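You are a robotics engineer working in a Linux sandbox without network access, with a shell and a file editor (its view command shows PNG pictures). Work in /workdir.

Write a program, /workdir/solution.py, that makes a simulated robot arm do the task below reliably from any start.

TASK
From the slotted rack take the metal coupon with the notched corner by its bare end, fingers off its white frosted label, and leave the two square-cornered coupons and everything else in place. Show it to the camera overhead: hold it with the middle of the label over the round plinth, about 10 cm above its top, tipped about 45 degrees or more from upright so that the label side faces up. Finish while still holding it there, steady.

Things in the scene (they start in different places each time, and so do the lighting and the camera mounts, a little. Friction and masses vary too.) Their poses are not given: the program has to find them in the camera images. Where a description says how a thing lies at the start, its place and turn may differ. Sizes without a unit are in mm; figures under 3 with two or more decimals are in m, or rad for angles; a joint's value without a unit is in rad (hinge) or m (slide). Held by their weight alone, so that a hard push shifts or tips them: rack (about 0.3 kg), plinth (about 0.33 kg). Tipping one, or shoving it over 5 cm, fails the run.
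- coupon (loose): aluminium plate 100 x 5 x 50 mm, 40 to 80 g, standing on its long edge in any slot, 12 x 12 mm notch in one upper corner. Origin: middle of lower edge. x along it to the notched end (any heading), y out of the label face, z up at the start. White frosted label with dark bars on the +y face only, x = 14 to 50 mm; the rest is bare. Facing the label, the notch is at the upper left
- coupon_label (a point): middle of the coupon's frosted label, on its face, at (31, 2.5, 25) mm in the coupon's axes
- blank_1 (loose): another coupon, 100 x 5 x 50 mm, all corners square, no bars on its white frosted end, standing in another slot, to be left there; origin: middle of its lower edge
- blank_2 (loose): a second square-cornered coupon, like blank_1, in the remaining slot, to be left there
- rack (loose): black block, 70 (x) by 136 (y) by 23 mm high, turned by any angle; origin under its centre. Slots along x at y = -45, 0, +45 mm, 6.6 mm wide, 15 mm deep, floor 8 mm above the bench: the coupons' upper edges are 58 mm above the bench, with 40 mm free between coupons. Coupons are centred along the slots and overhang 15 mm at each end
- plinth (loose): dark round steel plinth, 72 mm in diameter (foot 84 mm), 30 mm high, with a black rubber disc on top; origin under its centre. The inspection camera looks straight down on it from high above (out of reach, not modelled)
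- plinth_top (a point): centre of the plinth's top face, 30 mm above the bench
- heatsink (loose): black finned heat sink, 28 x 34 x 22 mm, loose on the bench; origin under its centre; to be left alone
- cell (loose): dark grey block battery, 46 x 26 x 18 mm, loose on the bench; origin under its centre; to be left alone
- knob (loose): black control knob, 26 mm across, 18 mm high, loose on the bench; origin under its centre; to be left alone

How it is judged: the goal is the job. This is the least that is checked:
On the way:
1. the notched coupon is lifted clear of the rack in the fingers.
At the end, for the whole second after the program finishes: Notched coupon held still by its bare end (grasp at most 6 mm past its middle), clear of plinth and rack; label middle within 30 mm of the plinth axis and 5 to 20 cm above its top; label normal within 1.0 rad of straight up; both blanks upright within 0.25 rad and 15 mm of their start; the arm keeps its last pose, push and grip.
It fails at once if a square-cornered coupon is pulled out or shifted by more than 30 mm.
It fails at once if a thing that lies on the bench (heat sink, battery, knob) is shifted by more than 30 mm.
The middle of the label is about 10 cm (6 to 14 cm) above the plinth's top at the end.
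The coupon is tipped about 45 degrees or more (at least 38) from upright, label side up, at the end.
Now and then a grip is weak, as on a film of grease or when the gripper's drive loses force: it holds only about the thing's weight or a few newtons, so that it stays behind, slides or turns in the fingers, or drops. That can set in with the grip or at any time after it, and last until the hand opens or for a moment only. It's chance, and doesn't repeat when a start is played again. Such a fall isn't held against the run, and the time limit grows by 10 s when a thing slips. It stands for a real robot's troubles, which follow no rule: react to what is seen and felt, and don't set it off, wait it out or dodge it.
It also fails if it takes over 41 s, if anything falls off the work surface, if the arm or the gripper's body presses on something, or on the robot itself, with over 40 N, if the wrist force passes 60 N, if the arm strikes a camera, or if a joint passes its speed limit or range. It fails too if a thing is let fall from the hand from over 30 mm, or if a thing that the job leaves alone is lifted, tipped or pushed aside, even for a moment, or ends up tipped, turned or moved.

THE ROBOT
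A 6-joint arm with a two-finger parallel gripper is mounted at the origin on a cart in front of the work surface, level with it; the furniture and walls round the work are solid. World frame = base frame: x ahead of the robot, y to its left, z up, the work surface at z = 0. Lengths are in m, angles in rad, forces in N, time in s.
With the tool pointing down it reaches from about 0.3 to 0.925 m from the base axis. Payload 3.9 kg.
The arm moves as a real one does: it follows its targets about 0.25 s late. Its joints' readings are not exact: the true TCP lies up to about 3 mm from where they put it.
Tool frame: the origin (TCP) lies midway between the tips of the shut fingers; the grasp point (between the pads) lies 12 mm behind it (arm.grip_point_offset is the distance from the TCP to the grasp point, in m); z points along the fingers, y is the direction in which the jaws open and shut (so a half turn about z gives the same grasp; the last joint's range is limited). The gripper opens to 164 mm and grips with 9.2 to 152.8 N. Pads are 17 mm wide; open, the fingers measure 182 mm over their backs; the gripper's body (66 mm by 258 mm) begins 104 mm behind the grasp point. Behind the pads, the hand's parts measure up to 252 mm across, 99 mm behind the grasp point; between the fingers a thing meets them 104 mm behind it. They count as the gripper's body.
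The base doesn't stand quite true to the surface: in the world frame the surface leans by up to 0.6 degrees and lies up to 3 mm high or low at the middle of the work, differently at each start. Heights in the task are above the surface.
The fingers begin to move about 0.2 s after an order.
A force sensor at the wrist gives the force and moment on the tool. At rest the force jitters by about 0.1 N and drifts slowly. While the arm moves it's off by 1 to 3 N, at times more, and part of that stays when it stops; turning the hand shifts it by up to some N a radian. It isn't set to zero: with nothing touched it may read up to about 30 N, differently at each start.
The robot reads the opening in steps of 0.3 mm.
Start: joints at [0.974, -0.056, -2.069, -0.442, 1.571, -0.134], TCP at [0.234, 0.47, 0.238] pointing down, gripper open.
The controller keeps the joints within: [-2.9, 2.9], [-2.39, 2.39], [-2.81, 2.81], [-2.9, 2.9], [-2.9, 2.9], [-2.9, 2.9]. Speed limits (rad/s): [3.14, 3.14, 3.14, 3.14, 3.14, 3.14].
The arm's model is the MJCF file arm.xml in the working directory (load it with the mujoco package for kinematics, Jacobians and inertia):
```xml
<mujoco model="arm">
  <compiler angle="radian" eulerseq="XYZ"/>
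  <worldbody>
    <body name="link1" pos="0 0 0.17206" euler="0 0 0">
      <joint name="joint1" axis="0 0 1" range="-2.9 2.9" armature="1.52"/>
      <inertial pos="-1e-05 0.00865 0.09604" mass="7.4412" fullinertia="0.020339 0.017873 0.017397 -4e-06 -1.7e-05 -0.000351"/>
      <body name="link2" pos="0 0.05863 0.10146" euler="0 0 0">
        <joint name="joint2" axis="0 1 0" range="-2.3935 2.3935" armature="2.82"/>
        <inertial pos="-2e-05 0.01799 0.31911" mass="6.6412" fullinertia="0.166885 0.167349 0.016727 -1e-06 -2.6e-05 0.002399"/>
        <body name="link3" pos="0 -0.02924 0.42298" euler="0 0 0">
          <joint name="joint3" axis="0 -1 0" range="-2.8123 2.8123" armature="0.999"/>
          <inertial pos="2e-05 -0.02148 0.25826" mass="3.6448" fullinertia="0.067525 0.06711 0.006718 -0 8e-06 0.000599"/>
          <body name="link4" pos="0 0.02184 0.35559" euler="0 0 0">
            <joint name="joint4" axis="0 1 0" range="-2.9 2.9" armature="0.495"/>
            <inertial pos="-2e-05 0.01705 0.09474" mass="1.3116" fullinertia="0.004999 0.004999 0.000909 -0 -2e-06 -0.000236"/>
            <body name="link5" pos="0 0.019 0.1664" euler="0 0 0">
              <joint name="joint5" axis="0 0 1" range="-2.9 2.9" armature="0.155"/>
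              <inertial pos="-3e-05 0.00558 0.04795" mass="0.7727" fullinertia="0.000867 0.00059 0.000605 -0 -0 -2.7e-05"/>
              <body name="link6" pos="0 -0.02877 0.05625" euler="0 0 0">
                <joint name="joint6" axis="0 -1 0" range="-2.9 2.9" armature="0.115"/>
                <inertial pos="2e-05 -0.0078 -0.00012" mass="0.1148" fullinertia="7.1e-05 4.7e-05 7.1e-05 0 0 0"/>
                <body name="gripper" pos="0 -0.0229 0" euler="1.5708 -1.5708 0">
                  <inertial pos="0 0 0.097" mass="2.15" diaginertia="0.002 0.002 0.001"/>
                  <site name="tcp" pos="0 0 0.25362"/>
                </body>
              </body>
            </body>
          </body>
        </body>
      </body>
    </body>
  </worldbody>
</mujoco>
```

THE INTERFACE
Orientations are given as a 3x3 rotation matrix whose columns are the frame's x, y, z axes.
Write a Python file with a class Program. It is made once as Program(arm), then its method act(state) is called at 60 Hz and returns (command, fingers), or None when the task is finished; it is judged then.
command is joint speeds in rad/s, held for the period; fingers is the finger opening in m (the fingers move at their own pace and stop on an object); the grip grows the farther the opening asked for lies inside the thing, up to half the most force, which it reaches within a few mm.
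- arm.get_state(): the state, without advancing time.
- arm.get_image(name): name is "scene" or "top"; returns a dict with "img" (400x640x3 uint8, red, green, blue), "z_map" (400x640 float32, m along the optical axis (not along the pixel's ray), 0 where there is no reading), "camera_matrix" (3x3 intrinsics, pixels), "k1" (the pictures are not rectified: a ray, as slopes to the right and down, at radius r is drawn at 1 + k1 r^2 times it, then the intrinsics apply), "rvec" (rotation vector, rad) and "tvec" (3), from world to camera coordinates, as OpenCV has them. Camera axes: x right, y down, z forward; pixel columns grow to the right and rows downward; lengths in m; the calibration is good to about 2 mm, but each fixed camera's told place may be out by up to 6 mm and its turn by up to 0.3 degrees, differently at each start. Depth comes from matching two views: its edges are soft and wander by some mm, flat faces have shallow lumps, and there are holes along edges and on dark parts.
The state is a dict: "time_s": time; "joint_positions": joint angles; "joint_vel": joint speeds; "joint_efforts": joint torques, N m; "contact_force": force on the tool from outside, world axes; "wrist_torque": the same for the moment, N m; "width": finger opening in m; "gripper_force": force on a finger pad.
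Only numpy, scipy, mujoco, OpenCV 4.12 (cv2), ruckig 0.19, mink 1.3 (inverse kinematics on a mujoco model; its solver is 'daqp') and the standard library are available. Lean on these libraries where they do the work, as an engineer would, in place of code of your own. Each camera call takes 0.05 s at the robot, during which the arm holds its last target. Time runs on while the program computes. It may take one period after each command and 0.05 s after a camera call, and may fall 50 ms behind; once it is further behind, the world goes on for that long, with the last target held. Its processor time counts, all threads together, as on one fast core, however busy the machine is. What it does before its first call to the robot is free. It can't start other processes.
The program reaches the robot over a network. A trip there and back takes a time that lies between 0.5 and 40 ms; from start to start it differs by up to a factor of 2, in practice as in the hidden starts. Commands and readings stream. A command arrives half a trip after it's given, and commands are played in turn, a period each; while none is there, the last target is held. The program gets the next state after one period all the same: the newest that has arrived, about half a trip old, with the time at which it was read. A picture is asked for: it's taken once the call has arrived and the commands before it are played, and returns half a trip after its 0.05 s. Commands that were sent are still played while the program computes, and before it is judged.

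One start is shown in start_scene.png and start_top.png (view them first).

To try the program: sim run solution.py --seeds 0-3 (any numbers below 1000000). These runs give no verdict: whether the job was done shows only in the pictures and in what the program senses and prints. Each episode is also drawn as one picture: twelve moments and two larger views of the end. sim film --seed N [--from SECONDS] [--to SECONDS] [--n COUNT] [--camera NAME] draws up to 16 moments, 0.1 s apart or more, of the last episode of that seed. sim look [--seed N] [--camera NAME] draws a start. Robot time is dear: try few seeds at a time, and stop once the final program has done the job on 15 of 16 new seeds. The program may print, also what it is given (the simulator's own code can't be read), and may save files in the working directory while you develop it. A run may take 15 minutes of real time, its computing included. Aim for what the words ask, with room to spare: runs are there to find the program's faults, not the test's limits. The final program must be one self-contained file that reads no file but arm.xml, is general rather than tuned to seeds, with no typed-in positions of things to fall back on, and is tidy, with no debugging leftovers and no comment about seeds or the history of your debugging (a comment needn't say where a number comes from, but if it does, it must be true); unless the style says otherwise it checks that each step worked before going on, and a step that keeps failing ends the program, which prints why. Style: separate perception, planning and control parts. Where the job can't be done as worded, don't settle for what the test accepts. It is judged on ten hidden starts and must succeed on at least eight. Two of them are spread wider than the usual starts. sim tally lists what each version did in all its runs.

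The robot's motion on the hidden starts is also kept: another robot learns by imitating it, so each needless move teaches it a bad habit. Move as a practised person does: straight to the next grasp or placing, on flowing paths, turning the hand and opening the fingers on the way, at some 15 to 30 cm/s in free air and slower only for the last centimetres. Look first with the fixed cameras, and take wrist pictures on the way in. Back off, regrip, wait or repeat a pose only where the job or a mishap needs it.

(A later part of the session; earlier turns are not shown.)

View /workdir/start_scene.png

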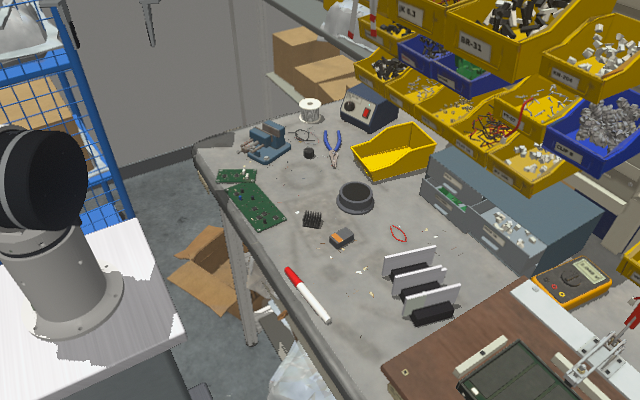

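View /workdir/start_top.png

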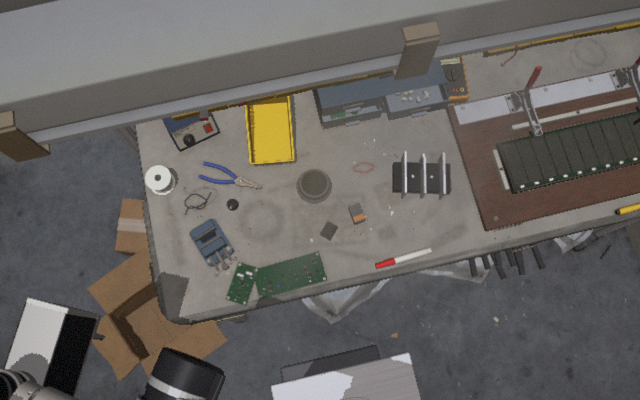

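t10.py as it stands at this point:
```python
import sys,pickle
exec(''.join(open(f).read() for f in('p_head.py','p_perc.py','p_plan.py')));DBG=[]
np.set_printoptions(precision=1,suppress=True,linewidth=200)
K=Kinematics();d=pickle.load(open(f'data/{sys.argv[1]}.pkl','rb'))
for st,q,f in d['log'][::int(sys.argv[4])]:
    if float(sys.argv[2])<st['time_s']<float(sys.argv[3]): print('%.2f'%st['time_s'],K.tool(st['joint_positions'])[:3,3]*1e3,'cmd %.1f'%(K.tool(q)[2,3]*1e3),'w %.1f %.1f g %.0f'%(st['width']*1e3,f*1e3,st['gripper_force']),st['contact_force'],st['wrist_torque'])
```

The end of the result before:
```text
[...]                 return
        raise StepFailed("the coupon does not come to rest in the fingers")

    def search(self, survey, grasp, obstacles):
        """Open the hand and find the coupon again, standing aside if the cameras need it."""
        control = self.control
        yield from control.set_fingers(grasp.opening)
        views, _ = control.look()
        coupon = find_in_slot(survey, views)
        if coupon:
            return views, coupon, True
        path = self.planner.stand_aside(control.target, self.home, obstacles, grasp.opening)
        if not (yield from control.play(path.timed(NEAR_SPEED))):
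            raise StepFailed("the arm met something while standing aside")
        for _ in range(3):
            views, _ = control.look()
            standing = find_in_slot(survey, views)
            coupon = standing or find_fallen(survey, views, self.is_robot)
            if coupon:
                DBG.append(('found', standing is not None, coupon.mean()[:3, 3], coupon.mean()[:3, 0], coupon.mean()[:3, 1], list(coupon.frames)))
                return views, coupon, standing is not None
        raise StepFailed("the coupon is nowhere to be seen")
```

```bash
cd /workdir && cat t14.py; cat dbg.py | head -60; grep -n "def line_up" -A60 p_perc.py; grep -n "def locate_hand\|def find_hand" -A90 p_perc.py | head -130
```

```text
import sys,pickle,glob
src=''.join(open(f).read() for f in('p_head.py','p_perc.py','p_plan.py'))
exec(src);DBG=[];LAST=[]
np.set_printoptions(precision=1,suppress=True,linewidth=200)
K=Kinematics();T=[]
for p in sorted(glob.glob('data/[rfgh][0-9]*.pkl')):
    d=pickle.load(open(p,'rb'));pics=d['pics'];L=d['log']
    for i in range(2,len(pics),2):
        t=pics[i]['after']['time_s'];T0=K.tool(pics[i]['after']['joint_positions'])
        later=[x for x in L if t+.3<x[0]['time_s']<t+1.4]
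        if T0[2,3]>.1 or not later or K.tool(later[-1][1])[2,3]>T0[2,3]-.008: continue
        out=[]
        for k in(0,1):
            st=pics[i+k]['after'];v=View(pics[i+k]['frame']);tool=K.tool(st['joint_positions']-.05*st['joint_vel']);LAST[:]=[None,None,0,0,0]
            o,c=hand_offset(v,tool);out+=[o*1e3,'c%.2f |'%c]
        print(p[5:-4],i,*out)


DBG=[]
import pickle
np.set_printoptions(precision=2,suppress=True,linewidth=200)
class _Arm:
    def __init__(s,arm): s.a=arm;s.pics=[];s.grip_point_offset=arm.grip_point_offset
    def get_state(s):
        st=s.a.get_state()
        if s.pics and 'after' not in s.pics[-1]: s.pics[-1]['after']=st
        return st
    def get_image(s,n):
        f=s.a.get_image(n);s.pics.append({'name':n,'frame':f});return f
_P=Program
class Program(_P):
    def __init__(s,arm):
        s.log=[];s.arm=_Arm(arm);super().__init__(s.arm)
    def act(s,st):
        r=super().act(st)
        if FAULTS and r is not None:
            k=int(abs(s.arm.pics[1]['frame']['tvec'][0])*1e9)%100000
            if not hasattr(s,'t0') and st['gripper_force']>30: s.t0=st['time_s'];DBG.append(('fault',FAULTS.get(k)))
            if hasattr(s,'t0') and k in FAULTS:
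                a,b,w=FAULTS[k]
                if a<=st['time_s']-s.t0<a+b: r=(r[0],w)
        s.log.append((st,s.control.target.copy(),s.control.fingers))
        if r is None:
            k=int(abs(s.arm.pics[1]['frame']['tvec'][0])*1e9)%100000
            pickle.dump({'log':s.log,'pics':s.arm.pics,'dbg':DBG},open(f'/workdir/data/{k:05d}.pkl','wb'));print('ID',k)
            for d in DBG: print(*[x for x in d if np.size(x if not isinstance(x,tuple) else 0)<20])
            print('end w %.1f f %.1f'%(st['width']*1e3,st['gripper_force']),'q',st['joint_positions'])
        return r
381:    def line_up(self, views, tools):
382-        """From a look at the hand: what to add to the mean to have it in the arm's own frame, and
383-        the hand's offset in each camera that can be trusted."""
384-        found = {camera: hand_offset(views[camera], tools[camera]) for camera in self.frames}
385-        places = {camera: self.frames[camera][:3, 3] - offset for camera, (offset, fit) in found.items() if fit > 0.2}
386-        if not places:
387-            return np.zeros(3), {}
388-        best = places[max(places, key=lambda camera: found[camera][1])]
389-        places = {camera: place for camera, place in places.items() if np.linalg.norm(place - best) < 0.005}
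390-        information, total = np.zeros((3, 3)), np.zeros(3)
391-        for camera, place in places.items():
392-            sight = unit(place - views[camera].centre)
393-            weight = np.eye(3) - 0.7 * np.outer(sight, sight)   # depth is the least sure
394-            information += weight
395-            total += weight @ place
396-        offsets = {camera: found[camera][0] for camera in places}
397-        return np.linalg.solve(information, total) - self.mean()[:3, 3], offsets
398-
399-
400-def solid_points(view):
401-    """A thinned cloud of what stands on and round the bench, without depth's flying pixels."""
402-    depth, kernel = view.depth, np.ones((3, 3), np.uint8)
403-    spread = cv2.dilate(depth, kernel) - cv2.erode(np.where(depth > 0, depth, np.float32(9)), kernel)
404-    points = view.cloud(np.argwhere(spread[::2, ::2] < 0.03)[:, ::-1] * 2)[0]
405-    points = points[((points > [0.25, -0.7, 0.014]) & (points < [0.9, 0.6, 0.7])).all(1)]
406-    voxels = np.ravel_multi_index((points / 0.012 + 64).astype(int).T, (256,) * 3)
407-    _, which, counts = np.unique(voxels, return_inverse=True, return_counts=True)
408-    means = np.column_stack([np.bincount(which, points[:, k]) for k in range(3)]) / counts[:, None]
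409-    return means[counts > 1]
410-
411-
412-class Survey:
413-    """What the first pictures tell: plinth, rack, notched coupon and obstacles."""
414-
415-    def __init__(self, views):
416-        self.maps = [BenchMap(view) for view in views]
417-        self.plinth_top = find_plinth(self.maps).mean(0)
418-        xy, yaw = find_rack_roughly(self.maps)
419-        racks, fits = zip(*[fit_rack(m.view, pose([*xy, m.level_near(xy)], turn(UP, yaw))) for m in self.maps])
420-        clear = {camera: racks[camera] for camera, fit in enumerate(fits) if fit > max(0.25, 0.6 * max(fits))}
421-        if not clear:
422-            raise StepFailed("the coupons are not to be seen in the rack")
423-        self.rack = Sighting(clear)
424-
425-        evidence = [notch_evidence(views[camera], rack) for camera, rack in clear.items()]
426-        total = {corner: sum(e[corner] for e in evidence) for corner in evidence[0]}
427-        second, first = sorted(total, key=total.get)[-2:]
428-        DBG.append(('notch', first, total[first], total[second], fits))
429-        if total[first] - total[second] < 25:
430-            raise StepFailed("cannot tell which coupon has the notch")
431-        self.slot, end = first
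432-        self.coupon = self.rack.moved(pose([0, SLOTS[self.slot], SLOT_FLOOR], turn(UP, 0 if end > 0 else np.pi)))
433-
434-    def bench_level(self, sighting):
435-        """Height of the bench under a thing, for the cameras that saw it."""
436-        return np.mean([self.maps[camera].level_near(frame[:2, 3]) for camera, frame in sighting.frames.items()])
437-
438-    def apart_from_rack(self, points):
439-        return points[(np.abs(apply(np.linalg.inv(self.rack.mean()), points)) > [0.062, 0.078, 0.08]).any(1)]
440-
441-    def coupon_tops(self, with_target):
```

```bash
cd /workdir && python -c "
import pickle,numpy as np
np.set_printoptions(precision=2,suppress=True,linewidth=200)
d=pickle.load(open('data/r5.pkl','rb'))
for x in d['dbg']: print(x)
print([ (p['name'],round(p['after']['time_s'],2)) for p in d['pics']])
"; python t14.py 2>&1 | grep '^r'; ls -la data/r5.pkl p_perc.py p_plan.py p_ctrl.py solution.py
```

```text
('approach room', 0.0)
('corr', array([-1.27,  2.77,  5.01]), np.float64(0.004115446915316138))
('carry room', 0.0)
(array([[-1., -1., -1., ..., -1., -1., -1.],
       [-1., -1., -1., ..., -1., -1., -1.],
       [-1., -1., -1., ..., -1., -1., -1.],
       ...,
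       [-1., -1., -1., ..., -1., -1., -1.],
       [-1., -1., -1., ..., -1., -1., -1.],
       [-1., -1., -1., ..., -1., -1., -1.]], shape=(89, 89), dtype=float32), np.float64(0.5444579729558164))
('inhand', (array([-2.5,  0. , -4. ]), array([0., 0., 0.])))
[('scene', 0.07), ('top', 0.13), ('scene', 3.94), ('top', 4.01), ('scene', 8.36), ('top', 8.43)]
r0 2 [-0.7 -5.3  3.1] c0.96 | [ 3.2 -2.7  2.5] c0.48 |
r10 2 [ 1.4 -0.4  2.8] c0.88 | [ 1.9 -2.4 -4.9] c0.89 |
r12 2 [-0.4 -4.5 -1.9] c0.96 | [0. 0. 0.] c0.00 |
r13 2 [-2.1 -1.4  1.2] c0.86 | [ 3.4 -1.3  1.3] c0.89 |
r14 2 [-2.1  1.4  1.6] c0.77 | [ 0.1  4.4 -0. ] c0.73 |
r14 6 [-1.9  1.5  1.8] c0.76 | [ 0.1  4.4 -0.1] c0.79 |
r15 2 [-1.9 -6.2  0.1] c0.96 | [ 2.4 -1.1 -6.1] c0.83 |
r16 2 [ 3.9  0.3 -3.4] c0.90 | [-3.  -4.7  4.5] c0.90 |
r17 2 [ 3.   2.1 -0.9] c0.81 | [-4.4 -0.4 -3.9] c0.92 |
r5 2 [ 0.7 -2.5  0.4] c0.92 | [  1.8  -2.8 -10.1] c0.95 |
r9 2 [-4.2 -1.2  2.4] c0.84 | [ 6.8 -1.  -3.2] c0.59 |
-rw-r--r-- 1 agent agent 10996918 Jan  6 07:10 data/r5.pkl
-rw-r--r-- 1 agent agent    12731 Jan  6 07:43 p_ctrl.py
-rw-r--r-- 1 agent agent    30178 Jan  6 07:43 p_perc.py
-rw-r--r-- 1 agent agent    17683 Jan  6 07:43 p_plan.py
-rw-r--r-- 1 agent agent    61765 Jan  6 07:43 solution.py
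```

```bash
cd /workdir && python t10.py r5 5.36 6.4 1; cat t16.py
```

```text
5.37 [ 593.2 -171.6   32.7] cmd 32.4 w 24.7 0.0 g 0 [ 1.6 -6.6 -1.4] [-0.5 -0.1 -0.2]
5.38 [ 593.2 -171.7   32.6] cmd 32.4 w 22.3 0.0 g 0 [ 1.7 -6.3 -1.4] [-0.5 -0.1 -0.2]
5.40 [ 593.3 -171.8   32.6] cmd 32.4 w 19.9 0.0 g 0 [ 1.6 -6.4 -1.6] [-0.5 -0.1 -0.2]
5.42 [ 593.3 -171.8   32.6] cmd 32.4 w 17.5 0.0 g 0 [ 1.9 -6.4 -1.2] [-0.5 -0.1 -0.2]
5.43 [ 593.3 -171.9   32.6] cmd 32.4 w 15.1 0.0 g 0 [ 1.7 -6.5 -1.2] [-0.5 -0.1 -0.2]
5.45 [ 593.3 -171.9   32.6] cmd 32.4 w 12.5 0.0 g 0 [ 1.7 -6.5 -1.5] [-0.5 -0.1 -0.2]
5.47 [ 593.4 -171.9   32.6] cmd 32.4 w 10.1 0.0 g 0 [ 1.6 -6.5 -1.4] [-0.5 -0.1 -0.2]
5.48 [ 593.4 -172.    32.6] cmd 32.4 w 7.7 0.0 g 0 [ 1.6 -7.1 -1.7] [-0.5 -0.2 -0.2]
5.50 [ 593.4 -172.    32.6] cmd 32.4 w 5.3 0.0 g 2 [ 1.4 -6.9 -1.4] [-0.5 -0.2 -0.2]
5.52 [ 593.5 -171.9   32.6] cmd 32.4 w 4.5 0.0 g 77 [ 2.3 -6.3 -1.2] [-0.5 -0.2 -0.2]
5.53 [ 593.5 -172.    32.6] cmd 32.4 w 4.5 0.0 g 76 [ 1.5 -6.6 -1.6] [-0.5  0.1 -0.2]
5.55 [ 593.4 -172.    32.6] cmd 32.4 w 4.5 0.0 g 76 [ 1.6 -6.5 -1.5] [-0.5 -0.  -0.2]
5.57 [ 593.4 -172.    32.6] cmd 32.4 w 4.5 0.0 g 76 [ 1.4 -6.6 -0.3] [-0.4 -0.  -0.2]
5.58 [ 593.5 -172.    32.6] cmd 32.5 w 4.5 0.0 g 76 [ 1.6 -6.2 -1. ] [-0.5 -0.  -0.2]
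5.60 [ 593.5 -172.    32.6] cmd 32.6 w 4.5 0.0 g 76 [ 1.5 -6.4 -1.1] [-0.4 -0.  -0.2]
5.62 [ 593.5 -172.    32.6] cmd 32.8 w 4.5 0.0 g 76 [ 1.4 -6.5 -1.1] [-0.4  0.  -0.2]
5.63 [ 593.5 -172.1   32.6] cmd 33.0 w 4.5 0.0 g 76 [ 1.2 -6.5 -0.9] [-0.4  0.  -0.2]
5.65 [ 593.5 -172.1   32.6] cmd 33.3 w 4.5 0.0 g 76 [ 1.2 -6.3 -1.3] [-0.5  0.  -0.2]
5.67 [ 593.5 -172.1   32.6] cmd 33.6 w 4.5 0.0 g 76 [ 1.4 -6.5 -1.2] [-0.5 -0.  -0.2]
5.68 [ 593.5 -172.1   32.6] cmd 34.0 w 4.5 0.0 g 76 [ 1.5 -6.5 -1.1] [-0.4 -0.  -0.2]
5.70 [ 593.5 -172.1   32.6] cmd 34.5 w 4.5 0.0 g 76 [ 1.7 -6.5 -1.2] [-0.4 -0.1 -0.2]
5.72 [ 593.5 -172.1   32.6] cmd 35.1 w 4.5 0.0 g 76 [ 1.4 -6.3 -0.9] [-0.4 -0.1 -0.2]
5.73 [ 593.5 -172.1   32.6] cmd 35.7 w 4.5 0.0 g 76 [ 1.7 -6.3 -0.8] [-0.4 -0.1 -0.2]
5.75 [ 593.5 -172.1   32.6] cmd 36.5 w 4.5 0.0 g 76 [ 1.7 -6.2 -0.5] [-0.4 -0.1 -0.2]
5.77 [ 593.5 -172.1   32.6] cmd 37.3 w 4.5 0.0 g 76 [ 1.6 -6.2 -0. ] [-0.4 -0.1 -0.2]
5.78 [ 593.5 -172.1   32.6] cmd 38.2 w 4.5 0.0 g 76 [ 1.7 -6.2  0.6] [-0.4 -0.1 -0.2]
5.80 [ 593.5 -172.1   32.6] cmd 39.2 w 4.5 0.0 g 76 [ 2.3 -6.6 -0.4] [-0.5 -0.2 -0.2]
5.82 [ 593.4 -172.1   32.6] cmd 40.3 w 4.5 0.0 g 76 [ 1.9 -7.1 -0.9] [-0.5 -0.1 -0.2]
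5.83 [ 593.3 -172.1   32.6] cmd 41.5 w 4.5 0.0 g 76 [ 1.8 -6.8 -1.5] [-0.5 -0.1 -0.2]
5.85 [ 593.2 -172.    32.7] cmd 42.8 w 4.5 0.0 g 76 [ 2.  -6.9 -1.6] [-0.5 -0.1 -0.2]
5.87 [ 593.1 -172.    32.8] cmd 44.3 w 4.5 0.0 g 76 [ 1.5 -6.8 -2.1] [-0.5 -0.1 -0.2]
5.88 [ 593.  -171.9   33. ] cmd 45.8 w 4.5 0.0 g 76 [ 1.4 -6.6 -2.3] [-0.5 -0.  -0.2]
5.90 [ 592.9 -171.9   33.3] cmd 47.5 w 4.5 0.0 g 76 [ 1.3 -6.6 -2.2] [-0.5 -0.  -0.2]
5.92 [ 592.9 -171.9   33.7] cmd 49.2 w 4.5 0.0 g 76 [ 1.1 -6.5 -2.1] [-0.5 -0.1 -0.2]
5.93 [ 592.9 -171.9   34.2] cmd 51.1 w 4.5 0.0 g 76 [ 1.  -6.6 -2.2] [-0.5 -0.  -0.2]
5.95 [ 592.9 -171.9   34.8] cmd 53.0 w 4.5 0.0 g 76 [ 0.9 -6.6 -2.3] [-0.5 -0.1 -0.2]
5.97 [ 592.9 -171.9   35.5] cmd 55.0 w 4.5 0.0 g 76 [ 0.8 -6.9 -2.2] [-0.5 -0.1 -0.2]
5.98 [ 592.9 -172.    36.2] cmd 57.2 w 4.5 0.0 g 76 [ 1.4 -6.8 -1.8] [-0.5 -0.1 -0.2]
6.00 [ 593. -172.   37.] cmd 59.2 w 4.5 0.0 g 76 [ 1.8 -7.  -2.6] [-0.4 -0.1 -0.2]
6.02 [ 593.  -172.    37.9] cmd 60.9 w 4.5 0.0 g 76 [ 1.6 -6.5 -3. ] [-0.5 -0.1 -0.2]
6.03 [ 593.1 -172.    38.9] cmd 62.0 w 4.5 0.0 g 76 [ 1.7 -6.8 -2.9] [-0.5 -0.1 -0.2]
6.05 [ 593.1 -172.    39.9] cmd 62.8 w 4.5 0.0 g 76 [ 2.1 -7.1 -2.6] [-0.5 -0.1 -0.2]
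6.07 [ 593.1 -172.    41.1] cmd 63.3 w 4.5 0.0 g 76 [ 2.  -7.2 -2.4] [-0.5 -0.1 -0.2]
6.08 [ 593.2 -172.1   42.3] cmd 63.8 w 4.5 0.0 g 76 [ 2.3 -6.7 -2.6] [-0.5 -0.1 -0.2]
6.10 [ 593.2 -172.1   43.6] cmd 64.2 w 4.5 0.0 g 76 [ 1.6 -6.3 -2.6] [-0.5 -0.1 -0.2]
6.12 [ 593.2 -172.1   45. ] cmd 64.5 w 4.5 0.0 g 76 [ 2.1 -6.  -3.5] [-0.5 -0.1 -0.2]
6.13 [ 593.1 -172.1   46.4] cmd 64.8 w 4.5 0.0 g 76 [ 2.4 -6.8 -2.4] [-0.5 -0.1 -0.2]
6.15 [ 593.  -172.    47.9] cmd 65.1 w 4.5 0.0 g 76 [ 1.9 -7.2 -2.2] [-0.6 -0.1 -0.2]
6.17 [ 592.8 -171.8   49.3] cmd 65.4 w 4.5 0.0 g 76 [ 1.7 -7.5 -1.8] [-0.6 -0.  -0.2]
6.18 [ 592.8 -171.5   50.8] cmd 65.6 w 4.5 0.0 g 76 [ 1.8 -8.8 -2.6] [-0.6 -0.  -0.2]
6.20 [ 592.7 -171.    52.4] cmd 65.8 w 4.5 0.0 g 76 [ 1.5 -8.7 -1.6] [-0.6 -0.1 -0.2]
6.22 [ 592.6 -170.4   53.9] cmd 66.1 w 4.5 0.0 g 76 [ 1.6 -8.  -0.9] [-0.7 -0.2 -0.2]
6.23 [ 592.4 -169.5   55.3] cmd 66.3 w 4.5 0.0 g 76 [ 1.7 -8.  -1. ] [-0.6 -0.2 -0.2]
6.25 [ 592.  -168.5   56.5] cmd 66.5 w 4.5 0.0 g 76 [ 2.4 -8.  -1. ] [-0.6 -0.2 -0.2]
6.27 [ 591.4 -167.3   57.6] cmd 66.7 w 4.5 0.0 g 76 [ 2.1 -6.8 -1.6] [-0.6 -0.2 -0.2]
6.28 [ 590.7 -165.9   58.6] cmd 66.9 w 4.5 0.0 g 76 [ 1.6 -7.5 -1.1] [-0.6 -0.2 -0.2]
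6.30 [ 589.9 -164.3   59.5] cmd 67.2 w 4.5 0.0 g 76 [ 1.  -7.6 -1.7] [-0.6 -0.1 -0.2]
6.32 [ 589.  -162.6   60.3] cmd 67.4 w 4.5 0.0 g 76 [ 1.1 -7.1 -2. ] [-0.6 -0.1 -0.2]
6.33 [ 588.  -160.7   61. ] cmd 67.6 w 4.5 0.0 g 76 [ 1.7 -7.7 -1.8] [-0.6 -0.1 -0.2]
6.35 [ 586.9 -158.7   61.6] cmd 67.9 w 4.5 0.0 g 76 [ 2.7 -8.4 -2.4] [-0.6 -0.1 -0.2]
6.37 [ 585.6 -156.6   62.2] cmd 68.2 w 4.5 0.0 g 76 [ 3.1 -7.3 -1.9] [-0.6 -0.2 -0.2]
6.38 [ 584.3 -154.3   62.6] cmd 68.5 w 4.5 0.0 g 76 [ 2.1 -6.7 -1.9] [-0.6 -0.2 -0.2]
import sys,pickle
exec(open('solution.py').read())
np.set_printoptions(precision=1,suppress=True,linewidth=200)
for s in 'r0 r5 r9 r10 r12 r13 r14 r15 r16 r17 f1 f6 f11'.split():
    d=pickle.load(open(f'data/{s}.pkl','rb'));pics=d['pics'];S=Survey([View(p['frame']) for p in pics[:2]]);out=[]
    ed=Edges([rectangle(.05,.0025,[0,y,.058]) for k,y in enumerate(SLOTS) if k!=S.slot]+[rectangle(.035,.068,[0,0,.023])[::-1]],.004)
    for k,f in S.rack.frames.items():
        a,_=fit_in_plane(S.maps[k].view,ed,f);b,c=fit_in_plane(View(pics[-2+k]['frame']),ed,f)
        out+=[(np.linalg.inv(a)@b)[:2,3]*1e3 if c>.35 else 'hidden','c%.2f'%c]
    print(s,*out)
```

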